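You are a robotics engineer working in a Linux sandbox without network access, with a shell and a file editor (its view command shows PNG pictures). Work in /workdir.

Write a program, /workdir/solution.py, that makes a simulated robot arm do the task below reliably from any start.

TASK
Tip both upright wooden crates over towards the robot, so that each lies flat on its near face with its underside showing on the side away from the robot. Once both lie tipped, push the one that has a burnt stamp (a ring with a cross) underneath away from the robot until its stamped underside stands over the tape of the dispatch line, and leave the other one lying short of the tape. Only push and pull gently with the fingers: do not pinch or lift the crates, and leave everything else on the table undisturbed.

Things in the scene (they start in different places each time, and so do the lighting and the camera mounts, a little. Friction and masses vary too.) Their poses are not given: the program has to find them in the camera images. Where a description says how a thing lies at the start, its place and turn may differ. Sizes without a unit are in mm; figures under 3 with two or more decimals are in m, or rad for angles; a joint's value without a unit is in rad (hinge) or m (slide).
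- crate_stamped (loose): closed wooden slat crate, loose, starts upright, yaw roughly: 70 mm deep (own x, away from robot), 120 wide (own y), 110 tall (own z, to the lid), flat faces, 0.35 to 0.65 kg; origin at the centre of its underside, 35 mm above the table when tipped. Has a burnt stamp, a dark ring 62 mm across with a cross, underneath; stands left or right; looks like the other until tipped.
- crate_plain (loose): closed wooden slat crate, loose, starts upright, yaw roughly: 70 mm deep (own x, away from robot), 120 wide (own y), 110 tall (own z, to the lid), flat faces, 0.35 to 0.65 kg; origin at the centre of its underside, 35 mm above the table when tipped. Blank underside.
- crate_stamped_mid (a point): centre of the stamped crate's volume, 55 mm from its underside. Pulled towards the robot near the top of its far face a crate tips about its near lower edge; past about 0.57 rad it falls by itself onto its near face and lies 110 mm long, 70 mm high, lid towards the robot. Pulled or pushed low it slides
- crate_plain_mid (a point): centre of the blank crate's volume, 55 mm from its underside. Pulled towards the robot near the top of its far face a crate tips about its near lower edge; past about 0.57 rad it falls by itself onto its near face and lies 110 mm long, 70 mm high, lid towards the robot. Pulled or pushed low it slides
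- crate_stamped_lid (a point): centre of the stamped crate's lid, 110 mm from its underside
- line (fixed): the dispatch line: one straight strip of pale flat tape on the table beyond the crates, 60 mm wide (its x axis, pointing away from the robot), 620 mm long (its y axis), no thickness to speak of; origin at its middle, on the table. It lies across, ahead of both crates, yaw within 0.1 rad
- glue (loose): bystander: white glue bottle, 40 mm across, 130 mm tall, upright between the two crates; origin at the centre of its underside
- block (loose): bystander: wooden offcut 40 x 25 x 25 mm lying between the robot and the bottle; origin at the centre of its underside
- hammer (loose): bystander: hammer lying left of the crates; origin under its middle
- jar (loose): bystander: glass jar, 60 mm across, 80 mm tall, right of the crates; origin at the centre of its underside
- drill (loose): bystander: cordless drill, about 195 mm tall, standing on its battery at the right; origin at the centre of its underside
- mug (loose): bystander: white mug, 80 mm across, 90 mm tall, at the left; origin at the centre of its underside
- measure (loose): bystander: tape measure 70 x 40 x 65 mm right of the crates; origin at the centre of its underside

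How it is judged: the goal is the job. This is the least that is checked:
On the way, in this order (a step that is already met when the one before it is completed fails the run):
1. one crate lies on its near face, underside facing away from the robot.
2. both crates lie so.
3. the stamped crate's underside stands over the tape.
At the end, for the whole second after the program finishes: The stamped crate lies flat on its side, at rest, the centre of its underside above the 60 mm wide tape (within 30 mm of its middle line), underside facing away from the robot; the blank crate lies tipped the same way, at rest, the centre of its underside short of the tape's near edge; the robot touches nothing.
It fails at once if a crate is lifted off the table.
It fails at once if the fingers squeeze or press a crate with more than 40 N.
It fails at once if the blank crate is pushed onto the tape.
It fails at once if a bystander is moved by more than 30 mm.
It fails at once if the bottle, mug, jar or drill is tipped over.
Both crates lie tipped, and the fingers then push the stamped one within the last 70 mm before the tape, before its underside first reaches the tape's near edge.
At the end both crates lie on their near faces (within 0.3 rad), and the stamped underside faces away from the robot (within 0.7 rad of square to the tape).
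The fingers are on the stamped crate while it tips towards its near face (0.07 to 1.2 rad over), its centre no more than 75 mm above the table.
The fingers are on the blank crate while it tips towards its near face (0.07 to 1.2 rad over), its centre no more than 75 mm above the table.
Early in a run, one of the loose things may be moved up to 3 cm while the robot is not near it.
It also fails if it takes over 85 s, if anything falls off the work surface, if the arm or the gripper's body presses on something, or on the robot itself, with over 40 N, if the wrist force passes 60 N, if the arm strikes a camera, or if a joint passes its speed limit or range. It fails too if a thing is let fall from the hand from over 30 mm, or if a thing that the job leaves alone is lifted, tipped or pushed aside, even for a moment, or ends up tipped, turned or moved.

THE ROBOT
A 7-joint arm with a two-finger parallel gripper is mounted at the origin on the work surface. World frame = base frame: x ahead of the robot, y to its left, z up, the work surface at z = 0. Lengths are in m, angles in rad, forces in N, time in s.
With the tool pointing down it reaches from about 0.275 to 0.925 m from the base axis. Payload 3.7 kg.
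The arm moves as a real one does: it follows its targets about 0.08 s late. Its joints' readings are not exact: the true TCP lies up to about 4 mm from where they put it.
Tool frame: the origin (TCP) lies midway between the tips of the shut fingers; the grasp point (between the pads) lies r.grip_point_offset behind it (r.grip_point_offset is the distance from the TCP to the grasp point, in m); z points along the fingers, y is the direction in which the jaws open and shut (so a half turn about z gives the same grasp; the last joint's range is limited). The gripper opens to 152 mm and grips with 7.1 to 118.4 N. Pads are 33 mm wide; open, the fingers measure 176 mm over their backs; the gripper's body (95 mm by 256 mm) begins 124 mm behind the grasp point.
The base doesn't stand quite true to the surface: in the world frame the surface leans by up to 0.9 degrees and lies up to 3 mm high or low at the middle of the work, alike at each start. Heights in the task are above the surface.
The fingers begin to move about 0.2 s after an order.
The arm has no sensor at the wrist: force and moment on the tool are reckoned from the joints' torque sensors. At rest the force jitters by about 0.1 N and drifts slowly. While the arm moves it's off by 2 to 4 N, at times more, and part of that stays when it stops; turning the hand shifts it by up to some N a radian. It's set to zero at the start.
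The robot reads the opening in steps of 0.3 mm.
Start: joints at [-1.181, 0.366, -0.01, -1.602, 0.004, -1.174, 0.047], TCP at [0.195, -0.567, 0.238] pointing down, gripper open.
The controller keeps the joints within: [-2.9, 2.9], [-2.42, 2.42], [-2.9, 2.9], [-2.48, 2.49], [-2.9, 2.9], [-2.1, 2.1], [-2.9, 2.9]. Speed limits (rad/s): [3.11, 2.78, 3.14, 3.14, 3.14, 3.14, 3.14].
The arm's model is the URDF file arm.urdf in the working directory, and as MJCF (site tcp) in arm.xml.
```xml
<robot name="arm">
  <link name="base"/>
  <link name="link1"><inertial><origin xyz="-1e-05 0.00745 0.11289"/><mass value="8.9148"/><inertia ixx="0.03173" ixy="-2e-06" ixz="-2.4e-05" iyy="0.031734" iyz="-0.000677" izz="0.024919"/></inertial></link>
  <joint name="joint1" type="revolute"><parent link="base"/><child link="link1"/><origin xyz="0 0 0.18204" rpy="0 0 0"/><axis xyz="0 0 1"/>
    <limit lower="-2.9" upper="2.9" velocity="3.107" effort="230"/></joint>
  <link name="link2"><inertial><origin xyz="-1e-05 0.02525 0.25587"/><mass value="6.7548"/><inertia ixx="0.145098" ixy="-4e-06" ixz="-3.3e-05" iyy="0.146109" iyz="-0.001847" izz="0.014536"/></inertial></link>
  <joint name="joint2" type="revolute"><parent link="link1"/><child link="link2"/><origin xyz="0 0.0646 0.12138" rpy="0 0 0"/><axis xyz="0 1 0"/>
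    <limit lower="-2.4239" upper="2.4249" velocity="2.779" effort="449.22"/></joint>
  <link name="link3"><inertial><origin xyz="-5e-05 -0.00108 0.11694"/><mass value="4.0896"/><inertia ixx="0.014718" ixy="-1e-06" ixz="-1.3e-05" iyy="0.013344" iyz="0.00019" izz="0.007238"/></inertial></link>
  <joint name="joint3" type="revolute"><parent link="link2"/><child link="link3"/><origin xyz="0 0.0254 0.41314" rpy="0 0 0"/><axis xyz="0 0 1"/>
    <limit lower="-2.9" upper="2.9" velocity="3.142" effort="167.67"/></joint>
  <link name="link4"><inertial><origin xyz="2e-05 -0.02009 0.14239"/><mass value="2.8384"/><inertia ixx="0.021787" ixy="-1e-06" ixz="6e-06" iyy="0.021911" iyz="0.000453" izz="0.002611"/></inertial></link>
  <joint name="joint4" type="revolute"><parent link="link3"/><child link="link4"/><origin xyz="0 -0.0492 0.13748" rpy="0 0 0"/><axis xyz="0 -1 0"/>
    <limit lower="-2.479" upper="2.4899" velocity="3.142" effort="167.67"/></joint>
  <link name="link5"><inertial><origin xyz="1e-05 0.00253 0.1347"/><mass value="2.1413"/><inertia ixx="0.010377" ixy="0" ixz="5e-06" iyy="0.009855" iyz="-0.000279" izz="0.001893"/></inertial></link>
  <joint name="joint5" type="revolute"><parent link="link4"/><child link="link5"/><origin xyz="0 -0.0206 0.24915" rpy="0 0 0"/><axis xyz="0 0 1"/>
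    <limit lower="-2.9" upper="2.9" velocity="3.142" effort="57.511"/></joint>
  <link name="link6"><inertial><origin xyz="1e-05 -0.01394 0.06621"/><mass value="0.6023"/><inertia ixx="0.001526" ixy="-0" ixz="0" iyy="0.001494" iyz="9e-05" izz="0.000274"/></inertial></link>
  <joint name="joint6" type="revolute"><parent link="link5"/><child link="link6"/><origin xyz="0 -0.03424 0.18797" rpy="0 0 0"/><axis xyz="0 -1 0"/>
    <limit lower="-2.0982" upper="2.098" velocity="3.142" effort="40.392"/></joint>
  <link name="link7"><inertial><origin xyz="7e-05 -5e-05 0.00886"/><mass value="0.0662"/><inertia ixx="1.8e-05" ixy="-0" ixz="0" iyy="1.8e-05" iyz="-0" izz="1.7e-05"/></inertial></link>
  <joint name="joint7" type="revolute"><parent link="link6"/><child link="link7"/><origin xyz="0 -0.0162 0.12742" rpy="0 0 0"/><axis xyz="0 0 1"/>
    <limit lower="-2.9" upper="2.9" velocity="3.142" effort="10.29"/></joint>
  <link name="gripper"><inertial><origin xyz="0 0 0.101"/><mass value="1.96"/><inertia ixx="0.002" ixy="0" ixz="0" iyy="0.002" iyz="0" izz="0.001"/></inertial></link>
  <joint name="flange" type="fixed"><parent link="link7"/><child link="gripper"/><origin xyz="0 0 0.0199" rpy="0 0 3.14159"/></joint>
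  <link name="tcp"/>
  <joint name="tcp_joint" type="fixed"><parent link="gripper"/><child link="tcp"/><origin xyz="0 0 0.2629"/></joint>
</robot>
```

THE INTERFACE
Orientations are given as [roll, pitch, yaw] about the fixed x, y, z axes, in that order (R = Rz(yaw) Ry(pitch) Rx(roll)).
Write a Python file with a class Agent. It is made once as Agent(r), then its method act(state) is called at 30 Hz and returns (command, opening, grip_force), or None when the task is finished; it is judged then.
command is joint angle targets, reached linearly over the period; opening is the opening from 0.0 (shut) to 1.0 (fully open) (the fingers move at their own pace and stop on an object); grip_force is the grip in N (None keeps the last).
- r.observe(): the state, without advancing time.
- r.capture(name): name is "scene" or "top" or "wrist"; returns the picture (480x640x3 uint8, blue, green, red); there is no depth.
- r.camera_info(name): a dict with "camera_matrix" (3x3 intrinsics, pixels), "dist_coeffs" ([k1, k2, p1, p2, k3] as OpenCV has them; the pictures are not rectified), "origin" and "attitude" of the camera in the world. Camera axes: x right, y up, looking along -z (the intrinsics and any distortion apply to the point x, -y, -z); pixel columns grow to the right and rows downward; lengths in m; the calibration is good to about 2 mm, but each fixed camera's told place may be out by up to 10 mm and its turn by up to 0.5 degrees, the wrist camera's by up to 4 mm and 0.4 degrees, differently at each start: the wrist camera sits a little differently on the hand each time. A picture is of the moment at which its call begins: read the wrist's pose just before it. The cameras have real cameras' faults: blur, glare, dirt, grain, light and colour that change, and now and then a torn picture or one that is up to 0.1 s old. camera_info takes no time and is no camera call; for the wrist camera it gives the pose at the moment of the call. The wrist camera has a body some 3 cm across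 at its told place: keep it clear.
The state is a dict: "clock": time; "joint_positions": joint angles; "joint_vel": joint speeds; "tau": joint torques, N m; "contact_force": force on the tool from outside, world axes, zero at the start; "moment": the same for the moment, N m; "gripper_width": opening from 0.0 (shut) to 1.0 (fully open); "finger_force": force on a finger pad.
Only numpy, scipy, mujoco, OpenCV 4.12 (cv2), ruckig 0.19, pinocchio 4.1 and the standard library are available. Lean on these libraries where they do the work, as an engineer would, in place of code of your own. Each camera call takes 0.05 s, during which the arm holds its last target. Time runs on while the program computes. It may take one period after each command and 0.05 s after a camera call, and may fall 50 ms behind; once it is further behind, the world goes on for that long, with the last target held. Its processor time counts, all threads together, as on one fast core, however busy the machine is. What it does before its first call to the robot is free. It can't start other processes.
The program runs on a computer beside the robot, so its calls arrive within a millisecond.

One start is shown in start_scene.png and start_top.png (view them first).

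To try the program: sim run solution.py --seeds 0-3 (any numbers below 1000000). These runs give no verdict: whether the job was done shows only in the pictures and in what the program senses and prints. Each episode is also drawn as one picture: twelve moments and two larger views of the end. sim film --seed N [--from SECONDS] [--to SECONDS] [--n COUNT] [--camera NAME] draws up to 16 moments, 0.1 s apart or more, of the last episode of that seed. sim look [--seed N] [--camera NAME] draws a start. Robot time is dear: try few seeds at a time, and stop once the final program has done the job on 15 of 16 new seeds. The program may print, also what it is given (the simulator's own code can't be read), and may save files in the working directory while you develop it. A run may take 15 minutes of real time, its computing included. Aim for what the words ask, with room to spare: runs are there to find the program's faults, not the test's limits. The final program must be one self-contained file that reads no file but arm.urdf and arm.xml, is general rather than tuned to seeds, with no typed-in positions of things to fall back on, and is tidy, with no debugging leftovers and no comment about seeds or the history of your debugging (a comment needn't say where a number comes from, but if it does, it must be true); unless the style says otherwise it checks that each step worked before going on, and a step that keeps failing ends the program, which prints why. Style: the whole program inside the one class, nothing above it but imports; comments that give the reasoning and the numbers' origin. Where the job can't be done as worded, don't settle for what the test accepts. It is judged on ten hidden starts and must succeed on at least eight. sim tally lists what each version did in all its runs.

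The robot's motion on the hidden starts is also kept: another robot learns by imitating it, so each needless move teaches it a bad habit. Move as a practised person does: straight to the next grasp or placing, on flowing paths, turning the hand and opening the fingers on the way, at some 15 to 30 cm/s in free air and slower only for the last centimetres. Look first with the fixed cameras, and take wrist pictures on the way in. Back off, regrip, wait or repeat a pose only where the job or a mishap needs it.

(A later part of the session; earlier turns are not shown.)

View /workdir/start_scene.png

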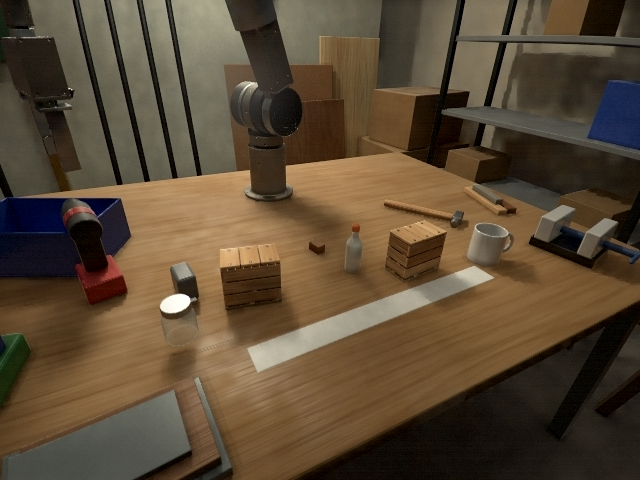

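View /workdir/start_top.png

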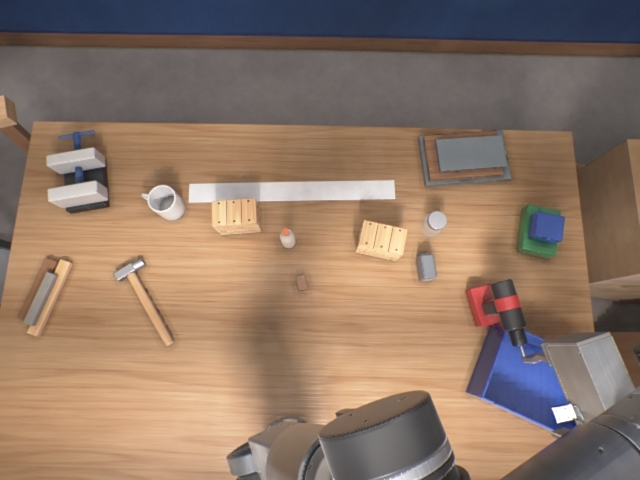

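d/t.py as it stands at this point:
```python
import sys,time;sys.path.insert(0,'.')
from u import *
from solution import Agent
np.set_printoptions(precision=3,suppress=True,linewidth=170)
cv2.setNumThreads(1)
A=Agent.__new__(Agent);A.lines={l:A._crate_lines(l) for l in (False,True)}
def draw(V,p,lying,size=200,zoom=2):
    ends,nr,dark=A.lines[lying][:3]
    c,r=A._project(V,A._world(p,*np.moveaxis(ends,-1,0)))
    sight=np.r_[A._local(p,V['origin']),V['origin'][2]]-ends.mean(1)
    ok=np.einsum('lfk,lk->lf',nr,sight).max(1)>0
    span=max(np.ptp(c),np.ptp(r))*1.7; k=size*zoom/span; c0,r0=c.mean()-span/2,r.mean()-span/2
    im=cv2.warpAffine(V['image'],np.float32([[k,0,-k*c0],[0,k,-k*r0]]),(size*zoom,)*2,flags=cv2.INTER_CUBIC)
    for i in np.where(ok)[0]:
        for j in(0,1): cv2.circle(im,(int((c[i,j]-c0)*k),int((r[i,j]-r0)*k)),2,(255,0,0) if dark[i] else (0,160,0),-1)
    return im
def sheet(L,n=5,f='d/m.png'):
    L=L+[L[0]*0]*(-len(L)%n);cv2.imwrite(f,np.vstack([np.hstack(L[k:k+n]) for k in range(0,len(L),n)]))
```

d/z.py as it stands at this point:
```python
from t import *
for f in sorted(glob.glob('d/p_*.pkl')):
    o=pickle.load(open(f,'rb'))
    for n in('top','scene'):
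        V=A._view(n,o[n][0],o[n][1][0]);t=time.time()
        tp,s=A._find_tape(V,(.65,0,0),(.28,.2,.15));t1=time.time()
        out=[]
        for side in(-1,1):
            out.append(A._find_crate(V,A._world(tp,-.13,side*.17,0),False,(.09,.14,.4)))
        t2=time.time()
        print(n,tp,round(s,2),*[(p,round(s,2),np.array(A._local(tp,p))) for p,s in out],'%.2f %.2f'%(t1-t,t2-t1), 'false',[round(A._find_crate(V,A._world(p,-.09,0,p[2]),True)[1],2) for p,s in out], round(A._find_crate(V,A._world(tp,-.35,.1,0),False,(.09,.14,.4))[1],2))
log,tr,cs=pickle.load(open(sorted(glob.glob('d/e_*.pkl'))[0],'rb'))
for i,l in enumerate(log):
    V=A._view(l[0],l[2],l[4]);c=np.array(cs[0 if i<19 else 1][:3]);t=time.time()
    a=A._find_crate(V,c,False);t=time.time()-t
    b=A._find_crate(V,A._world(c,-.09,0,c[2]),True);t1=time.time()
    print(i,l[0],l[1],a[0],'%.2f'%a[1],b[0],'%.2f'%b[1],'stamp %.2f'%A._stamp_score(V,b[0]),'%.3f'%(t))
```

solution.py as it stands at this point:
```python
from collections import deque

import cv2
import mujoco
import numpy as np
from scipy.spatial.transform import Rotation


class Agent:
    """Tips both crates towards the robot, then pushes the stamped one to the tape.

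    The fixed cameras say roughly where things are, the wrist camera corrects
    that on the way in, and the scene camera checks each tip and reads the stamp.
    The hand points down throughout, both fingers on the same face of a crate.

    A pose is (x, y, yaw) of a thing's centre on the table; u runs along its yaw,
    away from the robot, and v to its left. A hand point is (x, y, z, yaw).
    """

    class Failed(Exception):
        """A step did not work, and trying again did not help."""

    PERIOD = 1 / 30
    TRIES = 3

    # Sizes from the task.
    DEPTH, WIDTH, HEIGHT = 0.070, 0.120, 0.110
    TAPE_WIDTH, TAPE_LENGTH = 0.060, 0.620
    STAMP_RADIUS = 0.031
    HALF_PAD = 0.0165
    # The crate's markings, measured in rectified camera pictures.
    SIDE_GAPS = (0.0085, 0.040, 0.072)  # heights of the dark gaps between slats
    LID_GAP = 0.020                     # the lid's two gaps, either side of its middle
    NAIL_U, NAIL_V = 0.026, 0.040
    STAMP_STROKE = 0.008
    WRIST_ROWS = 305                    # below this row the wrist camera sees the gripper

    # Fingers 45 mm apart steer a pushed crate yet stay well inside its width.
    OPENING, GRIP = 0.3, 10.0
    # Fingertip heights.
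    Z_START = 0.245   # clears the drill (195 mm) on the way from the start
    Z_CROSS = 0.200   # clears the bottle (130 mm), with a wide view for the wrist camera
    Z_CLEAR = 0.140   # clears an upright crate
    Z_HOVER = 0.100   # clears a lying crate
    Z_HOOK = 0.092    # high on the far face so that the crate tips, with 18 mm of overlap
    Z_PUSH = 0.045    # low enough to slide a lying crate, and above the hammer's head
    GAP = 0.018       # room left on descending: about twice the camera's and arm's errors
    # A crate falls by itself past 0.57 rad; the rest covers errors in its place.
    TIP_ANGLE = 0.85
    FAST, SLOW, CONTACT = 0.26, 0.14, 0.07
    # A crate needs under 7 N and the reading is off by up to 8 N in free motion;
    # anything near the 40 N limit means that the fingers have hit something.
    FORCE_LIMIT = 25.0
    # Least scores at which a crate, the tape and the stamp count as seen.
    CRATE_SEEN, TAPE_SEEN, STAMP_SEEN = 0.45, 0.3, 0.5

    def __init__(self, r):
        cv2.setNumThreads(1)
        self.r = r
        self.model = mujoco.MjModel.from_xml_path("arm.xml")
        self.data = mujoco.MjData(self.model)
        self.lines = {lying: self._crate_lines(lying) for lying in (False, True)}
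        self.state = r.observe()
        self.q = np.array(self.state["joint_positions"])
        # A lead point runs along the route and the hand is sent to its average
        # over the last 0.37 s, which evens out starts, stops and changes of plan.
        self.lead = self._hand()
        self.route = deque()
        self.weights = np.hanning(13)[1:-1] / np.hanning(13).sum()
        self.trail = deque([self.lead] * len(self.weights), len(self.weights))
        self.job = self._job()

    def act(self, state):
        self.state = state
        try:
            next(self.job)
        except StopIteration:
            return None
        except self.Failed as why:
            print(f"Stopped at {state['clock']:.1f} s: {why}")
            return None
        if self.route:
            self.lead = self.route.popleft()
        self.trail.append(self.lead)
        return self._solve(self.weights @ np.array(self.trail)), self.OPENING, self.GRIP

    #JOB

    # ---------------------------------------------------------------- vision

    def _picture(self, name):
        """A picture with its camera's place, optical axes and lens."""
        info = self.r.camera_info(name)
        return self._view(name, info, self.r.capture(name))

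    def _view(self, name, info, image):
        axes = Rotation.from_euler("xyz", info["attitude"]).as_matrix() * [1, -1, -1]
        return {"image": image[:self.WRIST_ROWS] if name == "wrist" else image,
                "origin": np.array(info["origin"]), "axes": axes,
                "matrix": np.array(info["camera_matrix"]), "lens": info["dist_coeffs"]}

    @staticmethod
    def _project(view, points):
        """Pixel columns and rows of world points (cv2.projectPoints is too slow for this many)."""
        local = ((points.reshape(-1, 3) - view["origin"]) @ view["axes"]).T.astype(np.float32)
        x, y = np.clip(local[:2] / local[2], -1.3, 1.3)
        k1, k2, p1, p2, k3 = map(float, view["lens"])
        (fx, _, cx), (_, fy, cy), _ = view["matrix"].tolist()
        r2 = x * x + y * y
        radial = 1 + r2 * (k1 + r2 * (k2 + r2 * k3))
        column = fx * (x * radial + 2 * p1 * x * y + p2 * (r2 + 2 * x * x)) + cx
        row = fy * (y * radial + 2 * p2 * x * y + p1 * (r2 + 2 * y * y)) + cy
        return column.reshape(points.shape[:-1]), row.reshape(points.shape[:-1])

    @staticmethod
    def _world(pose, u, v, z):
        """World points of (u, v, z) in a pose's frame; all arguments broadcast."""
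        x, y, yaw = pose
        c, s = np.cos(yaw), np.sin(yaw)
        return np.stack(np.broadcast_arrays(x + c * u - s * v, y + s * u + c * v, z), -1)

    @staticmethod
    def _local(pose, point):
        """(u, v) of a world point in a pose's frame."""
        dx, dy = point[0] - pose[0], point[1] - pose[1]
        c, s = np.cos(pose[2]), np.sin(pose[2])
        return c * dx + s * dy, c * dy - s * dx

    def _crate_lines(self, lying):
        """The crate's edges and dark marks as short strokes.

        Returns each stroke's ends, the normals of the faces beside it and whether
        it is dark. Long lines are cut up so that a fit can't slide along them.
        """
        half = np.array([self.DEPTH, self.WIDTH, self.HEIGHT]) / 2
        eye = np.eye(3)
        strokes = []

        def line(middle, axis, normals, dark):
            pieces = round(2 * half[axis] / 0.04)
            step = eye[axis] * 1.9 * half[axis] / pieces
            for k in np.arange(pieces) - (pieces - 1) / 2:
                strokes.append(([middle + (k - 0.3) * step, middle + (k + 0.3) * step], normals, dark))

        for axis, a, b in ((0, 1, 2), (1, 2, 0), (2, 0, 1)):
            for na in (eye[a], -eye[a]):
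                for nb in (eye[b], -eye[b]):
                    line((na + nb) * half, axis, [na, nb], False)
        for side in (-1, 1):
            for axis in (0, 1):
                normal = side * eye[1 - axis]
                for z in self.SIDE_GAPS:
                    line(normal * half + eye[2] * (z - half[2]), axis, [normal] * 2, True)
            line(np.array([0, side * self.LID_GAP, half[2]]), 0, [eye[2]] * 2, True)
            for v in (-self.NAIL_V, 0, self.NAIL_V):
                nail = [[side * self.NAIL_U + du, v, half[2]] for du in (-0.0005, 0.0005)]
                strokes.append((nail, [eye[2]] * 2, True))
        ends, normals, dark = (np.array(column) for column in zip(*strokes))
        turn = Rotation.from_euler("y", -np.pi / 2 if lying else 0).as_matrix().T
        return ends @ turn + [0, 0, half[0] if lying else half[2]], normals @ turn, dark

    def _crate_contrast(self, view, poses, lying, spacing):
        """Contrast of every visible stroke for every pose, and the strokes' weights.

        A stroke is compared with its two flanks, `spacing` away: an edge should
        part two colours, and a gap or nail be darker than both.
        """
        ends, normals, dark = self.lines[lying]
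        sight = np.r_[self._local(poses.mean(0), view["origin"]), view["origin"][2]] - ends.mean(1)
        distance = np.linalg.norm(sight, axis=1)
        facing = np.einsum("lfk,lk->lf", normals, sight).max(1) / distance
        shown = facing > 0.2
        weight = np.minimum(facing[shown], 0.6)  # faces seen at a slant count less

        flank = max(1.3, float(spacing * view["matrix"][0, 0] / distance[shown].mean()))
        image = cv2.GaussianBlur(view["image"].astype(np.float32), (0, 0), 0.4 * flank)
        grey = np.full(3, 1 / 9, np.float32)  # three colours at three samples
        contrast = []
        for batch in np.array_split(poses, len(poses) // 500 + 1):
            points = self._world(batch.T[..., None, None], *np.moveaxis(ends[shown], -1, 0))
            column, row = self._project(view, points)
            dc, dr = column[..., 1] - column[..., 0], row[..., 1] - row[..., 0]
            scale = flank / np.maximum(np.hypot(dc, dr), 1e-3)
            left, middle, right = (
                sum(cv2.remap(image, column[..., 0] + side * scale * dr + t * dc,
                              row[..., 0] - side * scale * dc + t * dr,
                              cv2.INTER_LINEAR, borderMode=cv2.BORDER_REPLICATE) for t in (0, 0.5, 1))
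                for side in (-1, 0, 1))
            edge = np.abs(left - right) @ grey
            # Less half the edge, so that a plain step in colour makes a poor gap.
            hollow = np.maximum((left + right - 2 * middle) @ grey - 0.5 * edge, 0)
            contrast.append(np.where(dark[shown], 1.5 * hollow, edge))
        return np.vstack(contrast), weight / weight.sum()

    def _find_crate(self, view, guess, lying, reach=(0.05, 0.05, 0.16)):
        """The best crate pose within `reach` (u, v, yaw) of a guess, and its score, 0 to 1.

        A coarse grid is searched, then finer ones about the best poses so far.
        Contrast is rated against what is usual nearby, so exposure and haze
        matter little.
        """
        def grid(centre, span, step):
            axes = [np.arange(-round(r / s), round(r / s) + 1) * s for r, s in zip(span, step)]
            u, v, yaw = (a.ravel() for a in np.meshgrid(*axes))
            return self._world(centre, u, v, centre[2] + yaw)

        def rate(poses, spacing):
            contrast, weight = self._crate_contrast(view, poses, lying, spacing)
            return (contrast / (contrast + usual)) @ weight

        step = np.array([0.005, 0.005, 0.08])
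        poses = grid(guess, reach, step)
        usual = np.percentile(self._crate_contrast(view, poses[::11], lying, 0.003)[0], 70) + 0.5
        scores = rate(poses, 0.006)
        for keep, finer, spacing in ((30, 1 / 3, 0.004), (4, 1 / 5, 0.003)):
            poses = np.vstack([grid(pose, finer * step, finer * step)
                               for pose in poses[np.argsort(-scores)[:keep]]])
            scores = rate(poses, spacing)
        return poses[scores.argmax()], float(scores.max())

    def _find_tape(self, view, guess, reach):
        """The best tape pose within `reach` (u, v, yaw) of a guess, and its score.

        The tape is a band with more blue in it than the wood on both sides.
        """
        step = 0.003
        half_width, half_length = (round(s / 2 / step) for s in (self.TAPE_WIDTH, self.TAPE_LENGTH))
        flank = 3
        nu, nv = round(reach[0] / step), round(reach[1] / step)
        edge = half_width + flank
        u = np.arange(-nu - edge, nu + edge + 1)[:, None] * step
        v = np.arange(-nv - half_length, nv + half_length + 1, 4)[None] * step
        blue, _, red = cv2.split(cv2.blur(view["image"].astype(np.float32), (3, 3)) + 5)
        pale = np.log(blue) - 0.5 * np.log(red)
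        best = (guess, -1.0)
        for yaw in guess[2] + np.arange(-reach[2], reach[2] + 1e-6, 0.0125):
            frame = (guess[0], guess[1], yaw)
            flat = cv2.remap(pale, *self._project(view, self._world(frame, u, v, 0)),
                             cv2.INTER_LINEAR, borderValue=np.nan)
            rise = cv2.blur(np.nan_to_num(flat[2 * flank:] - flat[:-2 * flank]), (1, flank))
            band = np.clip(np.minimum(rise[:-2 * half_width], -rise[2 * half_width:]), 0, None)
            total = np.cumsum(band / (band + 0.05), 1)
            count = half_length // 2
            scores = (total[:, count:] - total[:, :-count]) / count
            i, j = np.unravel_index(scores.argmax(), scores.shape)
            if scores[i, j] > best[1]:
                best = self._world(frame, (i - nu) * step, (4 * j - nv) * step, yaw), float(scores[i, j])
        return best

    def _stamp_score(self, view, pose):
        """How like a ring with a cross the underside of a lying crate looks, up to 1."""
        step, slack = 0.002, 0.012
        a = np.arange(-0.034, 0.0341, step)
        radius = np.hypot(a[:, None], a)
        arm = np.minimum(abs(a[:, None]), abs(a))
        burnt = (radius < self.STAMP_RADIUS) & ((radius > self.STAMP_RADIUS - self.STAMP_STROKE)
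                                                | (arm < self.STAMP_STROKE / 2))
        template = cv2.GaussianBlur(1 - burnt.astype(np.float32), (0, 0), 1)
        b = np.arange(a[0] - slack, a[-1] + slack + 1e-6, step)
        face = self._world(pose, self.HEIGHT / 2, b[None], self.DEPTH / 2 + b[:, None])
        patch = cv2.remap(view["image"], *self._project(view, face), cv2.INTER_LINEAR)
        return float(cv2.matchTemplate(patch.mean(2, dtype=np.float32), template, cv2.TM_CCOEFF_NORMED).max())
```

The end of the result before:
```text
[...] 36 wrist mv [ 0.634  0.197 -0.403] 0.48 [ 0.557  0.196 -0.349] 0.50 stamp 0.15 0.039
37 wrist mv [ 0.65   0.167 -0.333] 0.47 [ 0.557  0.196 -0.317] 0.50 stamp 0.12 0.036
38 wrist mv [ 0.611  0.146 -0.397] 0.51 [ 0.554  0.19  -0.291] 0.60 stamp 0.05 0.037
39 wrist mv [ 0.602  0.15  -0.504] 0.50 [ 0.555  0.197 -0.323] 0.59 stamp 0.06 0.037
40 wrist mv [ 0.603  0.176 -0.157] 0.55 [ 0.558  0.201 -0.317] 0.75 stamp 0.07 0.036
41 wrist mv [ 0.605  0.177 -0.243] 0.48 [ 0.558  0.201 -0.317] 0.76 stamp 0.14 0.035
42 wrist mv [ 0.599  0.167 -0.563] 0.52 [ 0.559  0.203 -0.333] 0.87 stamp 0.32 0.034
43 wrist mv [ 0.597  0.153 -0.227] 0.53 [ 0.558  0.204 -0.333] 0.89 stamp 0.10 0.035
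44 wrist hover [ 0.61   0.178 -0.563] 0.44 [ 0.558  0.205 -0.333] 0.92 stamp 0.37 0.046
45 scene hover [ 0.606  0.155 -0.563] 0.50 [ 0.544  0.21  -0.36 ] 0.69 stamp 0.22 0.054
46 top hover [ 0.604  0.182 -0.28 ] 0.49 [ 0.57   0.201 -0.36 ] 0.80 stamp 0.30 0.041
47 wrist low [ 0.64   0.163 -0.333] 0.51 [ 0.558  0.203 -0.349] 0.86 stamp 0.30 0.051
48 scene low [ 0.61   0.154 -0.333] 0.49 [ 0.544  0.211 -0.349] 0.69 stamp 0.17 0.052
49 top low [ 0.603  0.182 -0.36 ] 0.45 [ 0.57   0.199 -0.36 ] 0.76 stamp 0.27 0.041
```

```bash
cd /workdir; python3 - <<'E'
s=open('solution.py').read()
job='''    # ------------------------------------------------------------------- job

    def _job(self):
        """The whole task; every yield lets one control period pass."""
        try:
            right, left = self._survey()
            # The right crate is nearer the start. Its underside already tells
            # which crate to head for once the left one is down.
            yield from self._tip(right, then=left)
            yield from self._tip(left, then=right if right.stamp > self.STAMP_EVEN else left)
            stamped = yield from self._choose(right, left)
            yield from self._dispatch(stamped)
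        except self.Failed as why:
            print(f"Stopped at {self.state['clock']:.1f} s: {why}")
        yield from self._withdraw()

    def _survey(self):
        """Finds the tape, then a crate short of each half of it, with the fixed cameras."""
        for _ in range(self.TRIES):
            # Glare can blind either camera: the one that sees the tape whole goes
            # first, and with a tie the top one, whose errors shift things less.
            sources = []
            for name in ("top", "scene"):
                view = self._picture(name)
                tape, score = self._find_tape(view, (0.6, 0, 0), (0.33, 0.25, 0.15))  # the arm's reach
                if score > self.TAPE_SEEN:
                    sources.append((view, tape, score))
            sources.sort(key=lambda source: source[2] < 0.5)
            crates = []
            for name, side in (("right", -1), ("left", 1)):
                best = self.CRATE_SEEN, None, None
                for view, tape, _ in sources:
                    middle = self._world(tape, -0.14, side * 0.17, tape[2])
                    pose, score = self._find_crate(view, middle, False, (0.11, 0.14, 0.48))
                    if score > best[0]:
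                        best = score, pose, tape
                    if score > self.CRATE_SURE:
                        break
                if best[1] is not None:
                    crates.append(SimpleNamespace(name=name, pose=best[1], tape=best[2],
                                                  lying=False, stamp=self.STAMP_EVEN))
            if len(crates) == 2:
                return crates
        raise self.Failed("the fixed cameras do not show the tape and two upright crates")

    def _tip(self, crate, then):
        """Pulls a crate over, and checks it while setting off for the crate `then`."""
        for _ in range(self.TRIES):
            yield from self._approach(crate)
            upright = crate.pose
            # The fingertips follow the circle that a point of the far face makes
            # about the near lower edge, and join it on a rising line: their
            # friction then helps the crate over where a level pull would drag it.
            behind = self.DEPTH / 2 + self.HALF_PAD + self.GAP
            legs = [(self._at(upright, behind, self.Z_CLEAR), self.BRISK, 0.035),
                    (self._at(upright, behind, self.Z_HOOK - 0.6 * self.GAP), self.SLOW, 0.006)]
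            for angle in np.linspace(0, self.TIP_ANGLE, 12):
                c, s = np.cos(angle), np.sin(angle)
                u = self.DEPTH * (c - 0.5) - self.Z_HOOK * s + self.HALF_PAD
                legs.append((self._at(upright, u, self.DEPTH * s + self.Z_HOOK * c), self.CONTACT, 0))
            self._plan(legs)
            yield from self._follow()

            crate.lying = True
            crate.pose = self._world(upright, -(self.DEPTH + self.HEIGHT) / 2, 0, upright[2])
            self._head_for(then)
            yield from self._follow(seconds=0.6)  # the fall takes about a third of a second
            if (yield from self._check_tipped(crate, upright)):
                return
        raise self.Failed(f"the {crate.name} crate stays upright after {self.TRIES} pulls")

    def _check_tipped(self, crate, upright):
        """Whether the crate lies on its near face; reads its underside if it does."""
        for name in ("scene", "scene", "top") * 2:
            view = self._picture(name)
            down, down_score = self._find_crate(view, crate.pose, True)
            yield
            # A crate that slid has moved towards the robot.
            up, up_score = self._find_crate(view, self._world(upright, -0.03, 0, upright[2]), False)
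            yield
            if down_score > max(self.CRATE_SEEN, up_score):
                if name == "scene":
                    crate.stamp = self._stamp_score(view, down)
                return True
            if up_score > self.CRATE_SEEN:
                crate.lying, crate.pose = False, up
                return False
            yield from self._follow(seconds=0.3)
        raise self.Failed(f"the {crate.name} crate is seen neither tipped nor upright after the pull")

    def _choose(self, right, left):
        """The crate whose underside looks clearly more like the stamp."""
        for _ in range(self.TRIES):
            if abs(right.stamp - left.stamp) > 0.15:
                return right if right.stamp > left.stamp else left
            yield from self._follow(seconds=0.3)
            view = self._picture("scene")
            for crate in (right, left):
                pose, score = self._find_crate(view, crate.pose, True)
                if score > self.CRATE_SEEN:
                    crate.stamp = self._stamp_score(view, pose)
                yield
        raise self.Failed("the two undersides can't be told apart")

    def _dispatch(self, crate):
        """Pushes a lying crate by its lid until its underside is over the tape's middle."""
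        yield from self._approach(crate)
        behind = -self.HEIGHT / 2 - self.HALF_PAD - self.GAP
        legs = [(self._at(crate.pose, behind, min(self.lead[2], self.Z_HOVER) - 0.01), self.SLOW, 0.005),
                (self._at(crate.pose, behind, self.Z_PUSH), self.SLOW, 0.01)]
        for _ in range(self.TRIES):
            self._plan(legs + self._push_legs(crate))
            legs = []
            yield from self._follow()
            yield from self._follow(seconds=0.3)  # the hand catches up with the lead point
            # Crate and tape are measured in one picture, so the camera's errors cancel.
            held = self._world(self.lead[[0, 1, 3]], self.HEIGHT / 2 + self.HALF_PAD, 0, self.lead[3])
            for name in ("wrist", "wrist", "scene", "top"):
                view = self._picture(name)
                pose, score = self._find_crate(view, held, True)
                tape, tape_score = self._find_tape(view, crate.tape, self.TAPE_NEARBY)
                if score > self.CRATE_SEEN and tape_score > self.TAPE_SEEN:
                    break
                yield
            else:
                raise self.Failed("the pushed crate and the tape can't be seen")
            beyond, _ = self._local(tape, self._world(pose, self.HEIGHT / 2, 0, 0))
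            if beyond > 0.8 * self.TAPE_WIDTH / 2 or abs(pose[2] - tape[2]) > 0.5:
                raise self.Failed("the crate has overshot the tape or turned aside")
            if beyond > -0.5 * self.TAPE_WIDTH / 2:
                print(f"Done: the {crate.name} crate is stamped; its underside is "
                      f"{1000 * beyond:+.0f} mm from the tape's middle line.")
                return
            crate.pose, crate.tape = pose, tape
        raise self.Failed("the crate stays short of the tape")

    def _push_legs(self, crate):
        """The hand's way for a push that squares the crate to the tape as it goes.

        An even turn brings the crate out straight ahead of where it first stood,
        clear of its neighbours. It is steered inwards only near the tape's ends.
        """
        u0, v0 = self._local(crate.tape, crate.pose)
        u1 = -self.HEIGHT / 2
        run = max(u1 - u0, 0.001)
        slope0 = np.tan(crate.pose[2] - crate.tape[2])
        slope1 = slope0 - np.clip(slope0, -4 * run, 4 * run)  # no tighter than 0.25 m radius
        v1 = v0 + run * (slope0 + slope1) / 2
        inside = self.TAPE_LENGTH / 2 - 0.04
        v1 += np.clip(np.clip(v1, -inside, inside) - v1, -run ** 2, run ** 2)
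        curve = CubicHermiteSpline([u0, u0 + run], [v0, v1], [slope0, slope1])
        legs = []
        for u in np.linspace(u0, u0 + run, 25):
            pose = self._world(crate.tape, u, curve(u), crate.tape[2] + np.arctan(curve(u, 1)))
            speed = self.CONTACT if min(u - u0, u1 - u) < 0.015 else self.PUSH
            legs.append((self._at(pose, -self.HEIGHT / 2 - self.HALF_PAD, self.Z_PUSH), speed, 0))
        return legs

    def _withdraw(self):
        """Eases the fingers off the lid, if they are down there, and lifts them clear."""
        self.route.clear()
        if self.lead[2] < self.Z_CLEAR:
            back = -self.GAP if self.lead[2] < self.DEPTH else 0
            pose = self.lead[[0, 1, 3]]
            self._plan([(self._at(pose, back, self.lead[2]), self.SLOW, 0.01),
                        (self._at(pose, back, self.Z_CLEAR), self.BRISK, 0)])
        for _ in range(len(self.route) + len(self.trail) + 3):
            yield

    # -------------------------------------------------------------- approach

    def _viewpoint(self, crate):
        """Where the wrist camera has the crate in view just ahead of the fingertips."""
        if crate.lying:
            return self._at(crate.pose, -self.HEIGHT / 2 - self.HALF_PAD - self.GAP, self.Z_HOVER)
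        # A little to the side the hand comes from, to keep the way short.
        side = np.clip(self._local(crate.pose, self.lead)[1], -0.04, 0.04)
        return self._at(crate.pose, -0.055, self.Z_CROSS, side)

    def _head_for(self, crate):
        """Sets off through the crate's viewpoint to a place above where the fingers go down."""
        spot = self._viewpoint(crate)
        self.bound_for = crate, crate.lying, spot
        way = spot - self.lead
        length = np.hypot(*way[:2])
        legs = []
        if self.lead[2] > self.Z_CROSS + 0.03:
            # From the start: stay above the drill until close to the crate.
            for share in (0.2, 1 - min(0.7, 0.11 / length)):
                point = self.lead + share * way
                point[2] = self.Z_START
                legs.append((point, self.FAST, 0.05))
            height = self.Z_CROSS
        elif crate.lying and abs(self._local(crate.pose, self.lead)[1]) < self.WIDTH / 2:
            height = self.lead[2] + 0.015  # straight on over the crate just tipped
        else:
            height = self.Z_CROSS
            legs.append((np.r_[self.lead[:2], height, self.lead[3]], self.BRISK, 0.05))
        if crate.lying:
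            legs += [(np.r_[spot[:2], height, spot[3]], self.FAST if legs else self.BRISK, 0.05),
                     (spot, self.SLOW, 0)]
        else:
            beyond = self._at(crate.pose, self.DEPTH / 2 + self.HALF_PAD + self.GAP, self.Z_CLEAR)
            legs += [(spot, self.FAST, 0.06), (beyond, self.SLOW, 0)]
        self._plan(legs)

    def _approach(self, crate):
        """Brings the hand over the crate and measures it with the wrist camera on the way.

        The pictures are taken late, for the crate may have been moved since the survey.
        """
        if self.bound_for[0] is not crate or self.bound_for[1] != crate.lying:
            self._head_for(crate)
        spot = self.bound_for[2]
        yield from self._follow(until=lambda: np.hypot(*(self._hand() - spot)[:2]) < 0.04)
        found = yield from self._sight(crate, (0.05, 0.05, 0.16))
        # Failing that, look from a standstill, and from other places against glare.
        for side in (0, 0.05, -0.05):
            if found:
                break
            self._plan([(np.r_[self.lead[:2], self.Z_CROSS, self.lead[3]], self.BRISK, 0.02),
                        (self._at(crate.pose, -0.09, self.Z_CROSS, side), self.BRISK, 0)])
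            yield from self._follow()
            yield from self._follow(seconds=0.5)
            found = yield from self._sight(crate, (0.09, 0.07, 0.32))
        self.bound_for = None, None, None
        if not found:
            raise self.Failed(f"the wrist camera does not find the {crate.name} crate")

    def _sight(self, crate, reach):
        """Updates a crate and the tape before it from two wrist pictures that agree.

        One picture alone may be torn, or stale and so misplaced by the hand's motion.
        """
        earlier = []
        for _ in range(4):
            view = self._picture("wrist")
            pose, score = self._find_crate(view, crate.pose, crate.lying, reach)
            if score > self.CRATE_SEEN:
                for other in earlier:
                    if np.hypot(*(pose - other)[:2]) < 0.006 and abs(pose[2] - other[2]) < 0.07:
                        crate.pose = (pose + other) / 2
                        if not crate.lying:  # from behind a lying crate the tape is out of view
                            tape, score = self._find_tape(view, crate.tape, self.TAPE_NEARBY)
                            if score > self.TAPE_SEEN:
                                crate.tape = tape
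                        return True
                earlier.append(pose)
            yield
            yield
        return False

    # ---------------------------------------------------------------- motion

    def _at(self, pose, u, z, v=0.0):
        """The hand point at (u, v, z) in a pose's frame, turned square to it."""
        return np.r_[self._world(pose, u, v, z), pose[2]]

    def _plan(self, legs):
        """Replaces the route by legs of (hand point, speed, radius of the corner there)."""
        corners = [self.lead] + [leg[0] for leg in legs]
        points, speeds = [self.lead], []
        for i, (corner, speed, radius) in enumerate(legs):
            if radius == 0 or i == len(legs) - 1:
                points.append(corner)
                speeds.append(speed)
                continue
            ends = []
            for neighbour, most in ((corners[i], 0.9 if i == 0 else 0.5), (corners[i + 2], 0.5)):
                length = max(np.linalg.norm((neighbour - corner)[:3]), 1e-6)
                ends.append(corner + (neighbour - corner) * min(most, radius / length))
            for t in np.linspace(0, 1, 9):
                points.append((1 - t) ** 2 * ends[0] + 2 * t * (1 - t) * corner + t ** 2 * ends[1])
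                speeds.append(speed + min(1, 2 * t) * (legs[i + 1][1] - speed))
        points = np.array(points)
        # A radian of turn counts as 0.15 m of travel.
        lengths = np.linalg.norm(np.diff(points, axis=0) * [1, 1, 1, 0.15], axis=1)
        times = np.r_[0, np.cumsum(lengths / speeds)]
        ticks = np.arange(self.PERIOD, times[-1] + self.PERIOD, self.PERIOD)
        self.route = deque(np.column_stack([np.interp(ticks, times, axis) for axis in points.T]))

    def _follow(self, seconds=None, until=lambda: False):
        """Goes on along the route: for a time, or else to its end or until told."""
        start = self.state["clock"]
        while self.state["clock"] - start < seconds if seconds else self.route and not until():
            if np.linalg.norm(self.state["contact_force"]) > self.FORCE_LIMIT:
                self.lead = self._hand()
                self.trail.extend([self.lead] * len(self.trail))
                raise self.Failed("the fingers have run into something")
            yield

    def _kinematics(self, q):
        self.data.qpos[:] = q
        mujoco.mj_kinematics(self.model, self.data)
        mujoco.mj_comPos(self.model, self.data)
        tcp = self.data.site("tcp")
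        return tcp.xpos, tcp.xmat.reshape(3, 3)

    def _hand(self):
        """The hand point that the joints' readings give."""
        position, axes = self._kinematics(self.state["joint_positions"])
        return np.r_[position, np.arctan2(axes[1, 0], axes[0, 0])]

    def _solve(self, point):
        """Joint angles for a hand point, by Newton steps from the last ones."""
        wanted = Rotation.from_euler("xyz", [np.pi, 0, point[3]]).as_matrix()
        jacobian = np.zeros((6, 7))
        for _ in range(3):
            position, axes = self._kinematics(self.q)
            mujoco.mj_jacSite(self.model, self.data, jacobian[:3], jacobian[3:], self.model.site("tcp").id)
            jacobian[:, 2] = 0  # joint 3 rests, which keeps the elbow up
            error = np.r_[point[:3] - position, Rotation.from_matrix(wanted @ axes.T).as_rotvec()]
            self.q = self.q + jacobian.T @ np.linalg.solve(jacobian @ jacobian.T + 1e-5 * np.eye(6), error)
        return self.q
'''
s=s.replace("    #JOB\n",job)
s=s.replace("from collections import deque\n","from collections import deque\nfrom types import SimpleNamespace\n").replace("from scipy.spatial","from scipy.interpolate import CubicHermiteSpline\nfrom scipy.spatial")
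s=s.replace('''        except self.Failed as why:
            print(f"Stopped at {state['clock']:.1f} s: {why}")
            return None
''','')
s=s.replace("        self.job = self._job()","        self.bound_for = None, None, None  # crate, whether it lies, viewpoint\n        self.job = self._job()")
s=s.replace("Z_CROSS = 0.200   # clears the bottle (130 mm), with a wide view for the wrist camera","Z_CROSS = 0.175   # clears the bottle (130 mm)")
s=s.replace("Z_CLEAR = 0.140","Z_CLEAR = 0.150")
s=s.replace("    FAST, SLOW, CONTACT = 0.26, 0.14, 0.07\n","    # Speeds: in free air, on short moves, near a crate, pushing, and meeting or tipping one.\n    FAST, BRISK, SLOW, PUSH, CONTACT = 0.27, 0.20, 0.14, 0.11, 0.07\n")
s=s.replace('''    # Least scores at which a crate, the tape and the stamp count as seen.
    CRATE_SEEN, TAPE_SEEN, STAMP_SEEN = 0.45, 0.3, 0.5
''','''    # A true crate fit mostly scores over 0.65, and a false one under 0.58.
    CRATE_SEEN, CRATE_SURE = 0.58, 0.70
    TAPE_SEEN = 0.12                  # a quarter of its length in view is enough
    TAPE_NEARBY = (0.05, 0.0, 0.05)   # how far two cameras may disagree about it
    STAMP_EVEN = 0.5                  # midway between a blank's score and the stamp's
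''')
s=s.replace("        flank = 3\n","        flank = 2\n").replace("band / (band + 0.05)","band / (band + 0.12)")
open('solution.py','w').write(s)
E
cat > trial.py <<'E'
import pickle,time,numpy as np
ns={};exec(open('/workdir/solution.py').read(),ns);Base=ns['Agent']
np.set_printoptions(precision=3,suppress=True)
class Agent(Base):
    def __init__(s,r):
        s.log=[];s.tr=[];super().__init__(r)
    def _picture(s,n):
        v=super()._picture(n);v['name']=n;v['t']=s.state['clock'];v['hand']=s._hand();return v
    def _find_crate(s,v,g,ly,*a):
        o=super()._find_crate(v,g,ly,*a);s.log.append(('crate',v,np.array(g),ly,a,o));print('%.2f'%v['t'],v['name'],'lying' if ly else 'up',o[0],'%.2f'%o[1],'d',(1000*np.array(s._local(g,o[0]))).round());return o
    def _find_tape(s,v,g,a):
        o=super()._find_tape(v,g,a);s.log.append(('tape',v,np.array(g),None,a,o));print('    tape',v['name'],np.array(o[0]),'%.2f'%o[1]);return o
    def _stamp_score(s,v,p):
        o=super()._stamp_score(v,p);print('    stamp %.2f'%o);return o
    def act(s,st):
        o=super().act(st);s.tr.append((st,s._hand(),s.lead))
        if o is None: pickle.dump((s.log,s.tr),open('/workdir/d/t_%d.pkl'%(time.time()*1000),'wb'))
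        return o
E
sim run trial.py --seeds 0-2
```

```text
seed 0: ran (17.31 s, 0.33 s of it while the program computed)
  peaks (forces smoothed over 0.04 s; joint_speed as a share of its limit): {'wrist_N': 7.15, 'joint_speed': 0.25}
  printed:
        tape top [ 0.73  -0.024 -0.112] 0.69
        tape scene [ 0.713 -0.02  -0.1  ] 0.70
    0.00 top up [ 0.584 -0.185  0.005] 0.93 d [13. -7.]
    0.00 top up [ 0.653  0.167 -0.342] 0.83 d [42. 11.]
    2.46 wrist up [ 0.579 -0.18   0.032] 0.74 d [-5.  5.]
    2.58 wrist up [ 0.577 -0.18   0.032] 0.94 d [-7.  6.]
        tape wrist [ 0.715 -0.023 -0.075] 0.56
    6.03 scene lying [ 0.479 -0.172  0.016] 0.73 d [-9. 12.]
    6.03 scene up [ 0.555 -0.191  0.058] 0.44 d [  7. -11.]
        stamp 0.80
    7.04 wrist up [ 0.644  0.172 -0.331] 0.66 d [-10.   2.]
    7.16 wrist up [ 0.644  0.172 -0.342] 0.93 d [-11.   2.]
        tape wrist [ 0.721 -0.023 -0.087] 0.74
    10.41 scene lying [ 0.543  0.211 -0.363] 0.69 d [-18.   3.]
    10.41 scene up [ 0.573  0.193 -0.347] 0.54 d [-43.  -4.]
        stamp 0.20
    11.79 wrist lying [ 0.494 -0.17   0.032] 0.89 d [ 7. 13.]
    11.91 wrist lying [ 0.494 -0.17   0.042] 0.91 d [ 7. 12.]
    14.86 wrist lying [ 0.645 -0.174 -0.075] 0.82 d [-3. -1.]
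        tape wrist [ 0.715 -0.023 -0.075] 0.44
    Done: the right crate is stamped; its underside is -3 mm from the tape's middle line.
seed 1: ran (17.64 s, 0.39 s of it while the program computed)
  peaks (forces smoothed over 0.04 s; joint_speed as a share of its limit): {'wrist_N': 4.63, 'joint_speed': 0.17}
  printed:
        tape top [0.708 0.037 0.088] 0.56
        tape scene [0.725 0.016 0.1  ] 0.71
    0.00 top up [ 0.625 -0.225 -0.168] 0.80 d [ 34. -83.]
    0.00 top up [0.619 0.223 0.152] 0.77 d [68. 24.]
    2.52 wrist up [ 0.632 -0.234 -0.152] 0.86 d [ 9. -8.]
    2.64 wrist up [ 0.634 -0.232 -0.142] 0.95 d [11. -6.]
        tape wrist [0.711 0.037 0.113] 0.48
    6.09 scene lying [ 0.558 -0.232 -0.131] 0.79 d [ 16. -10.]
    6.09 scene up [ 0.587 -0.236 -0.147] 0.44 d [-15.  -9.]
        stamp 0.80
    7.38 wrist up [0.627 0.222 0.152] 0.81 d [ 7. -2.]
    7.49 wrist up [0.625 0.218 0.152] 0.93 d [ 5. -6.]
        tape wrist [0.717 0.037 0.1  ] 0.69
    10.88 scene lying [0.55  0.187 0.162] 0.73 d [  9. -22.]
    10.88 scene up [0.581 0.182 0.152] 0.50 d [-21. -31.]
        stamp 0.19
    12.26 wrist lying [ 0.546 -0.217 -0.131] 0.91 d [1. 3.]
    12.38 wrist lying [ 0.545 -0.218 -0.136] 0.93 d [1. 2.]
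    15.19 wrist lying [ 0.682 -0.216  0.113] 0.90 d [-2.  3.]
        tape wrist [0.711 0.037 0.113] 0.37
    Done: the right crate is stamped; its underside is -2 mm from the tape's middle line.
seed 2: ran (15.39 s, 0.34 s of it while the program computed)
  peaks (forces smoothed over 0.04 s; joint_speed as a share of its limit): {'wrist_N': 5.63, 'joint_speed': 0.16}
  printed:
        tape top [ 0.708 -0.034 -0.012] 0.74
        tape scene [ 0.699 -0.033  0.   ] 0.82
    0.00 top up [ 0.584 -0.104  0.041] 0.94 d [18. 99.]
    0.00 top up [0.621 0.173 0.19 ] 0.82 d [50. 37.]
    2.71 wrist up [ 0.581 -0.077  0.041] 0.83 d [-2. 28.]
    2.83 wrist up [ 0.582 -0.077  0.041] 0.95 d [-2. 28.]
        tape wrist [ 0.693 -0.034  0.   ] 0.66
    6.34 scene lying [ 0.497 -0.081  0.041] 0.74 d [ 6. -1.]
    6.34 scene up [ 0.53  -0.084  0.014] 0.43 d [-22.  -5.]
        stamp 0.08
    6.86 wrist up [0.605 0.172 0.164] 0.81 d [-16.   2.]
    6.97 wrist up [0.605 0.172 0.19 ] 0.94 d [-16.   2.]
        tape wrist [ 0.693 -0.034  0.   ] 0.70
    10.29 scene lying [0.52  0.156 0.15 ] 0.71 d [ 3. -1.]
    10.29 scene up [0.529 0.178 0.337] 0.47 d [-43.  19.]
        stamp 0.86
    10.47 wrist lying [0.514 0.157 0.177] 0.82 d [-2.  1.]
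    10.59 wrist lying [0.514 0.157 0.188] 0.93 d [-2.  1.]
    12.94 wrist lying [0.634 0.166 0.   ] 0.91 d [-3. -3.]
        tape wrist [ 0.693 -0.034  0.   ] 0.42
    Done: the left crate is stamped; its underside is -3 mm from the tape's middle line.
seed 0 drawn, picture: /workdir/pics/film_12_0.png
seed 1 drawn, picture: /workdir/pics/film_12_1.png
seed 2 drawn, picture: /workdir/pics/film_12_2.png
3 run
```

View /workdir/pics/film_12_2.png

```bash
cd /workdir; sim tally; cat > d/pl.py <<'E'
from t import *
fs=sorted(glob.glob('d/t_*.pkl'))[-int(sys.argv[1]):]
rows=[]
for f in fs:
    log,tr=pickle.load(open(f,'rb'))
    T=np.array([s['clock'] for s,h,l in tr]);H=np.array([h for s,h,l in tr]);F=np.array([s['contact_force'] for s,h,l in tr])
    v=np.linalg.norm(np.diff(H[:,:3],axis=0),axis=1)/np.diff(T)
    im=np.full((330,1900,3),255,'u1')
    def pl(x,y,c): cv2.polylines(im,[np.c_[x,y].astype('i4')],False,c,1,cv2.LINE_AA)
    for k in range(20): pl([k*50]*2,[0,330],(220,)*3)
    for k in range(4): pl([0,1000],[320-k*100]*2,(220,)*3)
    pl(T[1:]*50,320-v*1000,(0,0,255));pl(T*50,320-H[:,2]*1000,(255,0,0));pl(T*50,320-np.linalg.norm(F,axis=1)*10,(0,150,0))
    pl(1100-(H[:,1]-.3)*480,330-(H[:,0]-.15)*480,(0,0,0));pl(1550+(H[:,0]-.4)*1000,320-H[:,2]*1000,(0,0,0))
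    rows.append(im);print('long ticks',[(round(t,2),round(d,3)) for t,d in zip(T.tolist(),np.diff(T).tolist()) if d>.04])
cv2.imwrite('d/m.png',np.vstack(rows))
E
python3 d/pl.py 3
```

View /workdir/d/m.png

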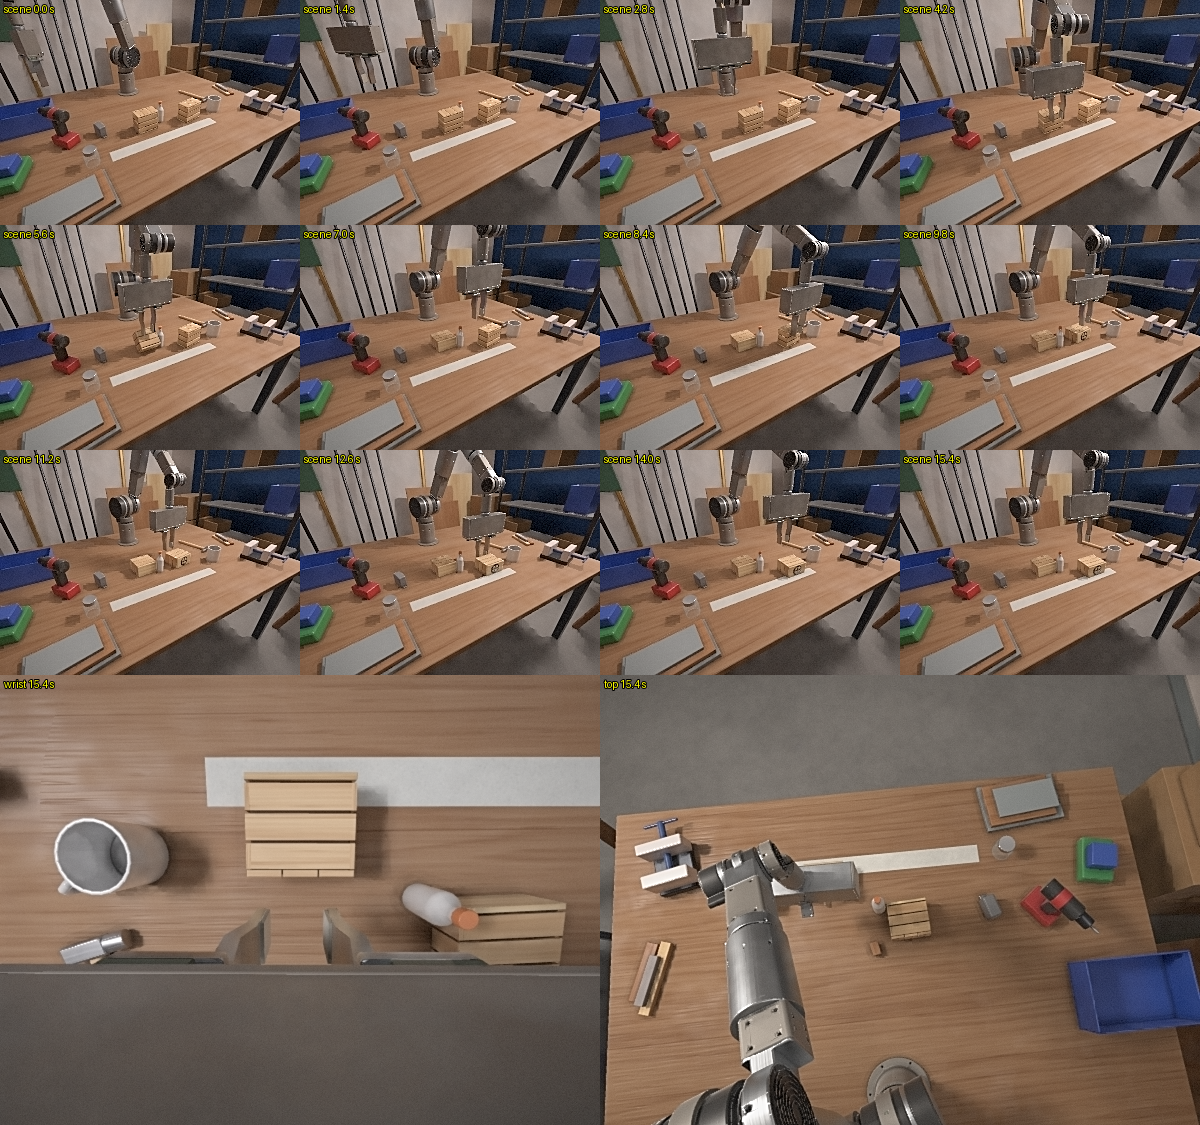

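```text
version 1, probe.py: 2 runs, on seeds 0-1; peak wrist force 0 N, highest fall 0 mm, largest shift of a thing to be left alone 0 mm
version 2, explore.py: 1 runs, on seeds 0; peak wrist force 3 N, highest fall 2 mm, largest shift of a thing to be left alone 0 mm
version 3, probe.py: 6 runs, on seeds 9-13,18; peak wrist force 0 N, highest fall 0 mm, largest shift of a thing to be left alone 0 mm
version 4, trial.py: 3 runs, on seeds 0-2; peak wrist force 7 N, highest fall 3 mm, largest shift of a thing to be left alone 0 mm
The program as it stands hasn't run.
long ticks [(0.0, 0.458), (2.46, 0.083), (2.58, 0.083), (6.03, 0.083), (7.04, 0.083), (7.16, 0.083), (10.41, 0.083), (11.79, 0.083), (11.91, 0.083), (14.86, 0.083)]
long ticks [(0.0, 0.475), (2.71, 0.083), (2.83, 0.083), (6.34, 0.083), (6.86, 0.083), (6.97, 0.083), (10.29, 0.083), (10.47, 0.083), (10.59, 0.083), (12.94, 0.083)]
long ticks [(0.0, 0.525), (2.52, 0.083), (2.64, 0.083), (6.09, 0.083), (7.38, 0.083), (7.49, 0.083), (10.88, 0.083), (12.26, 0.083), (12.38, 0.083), (15.19, 0.083)]
```

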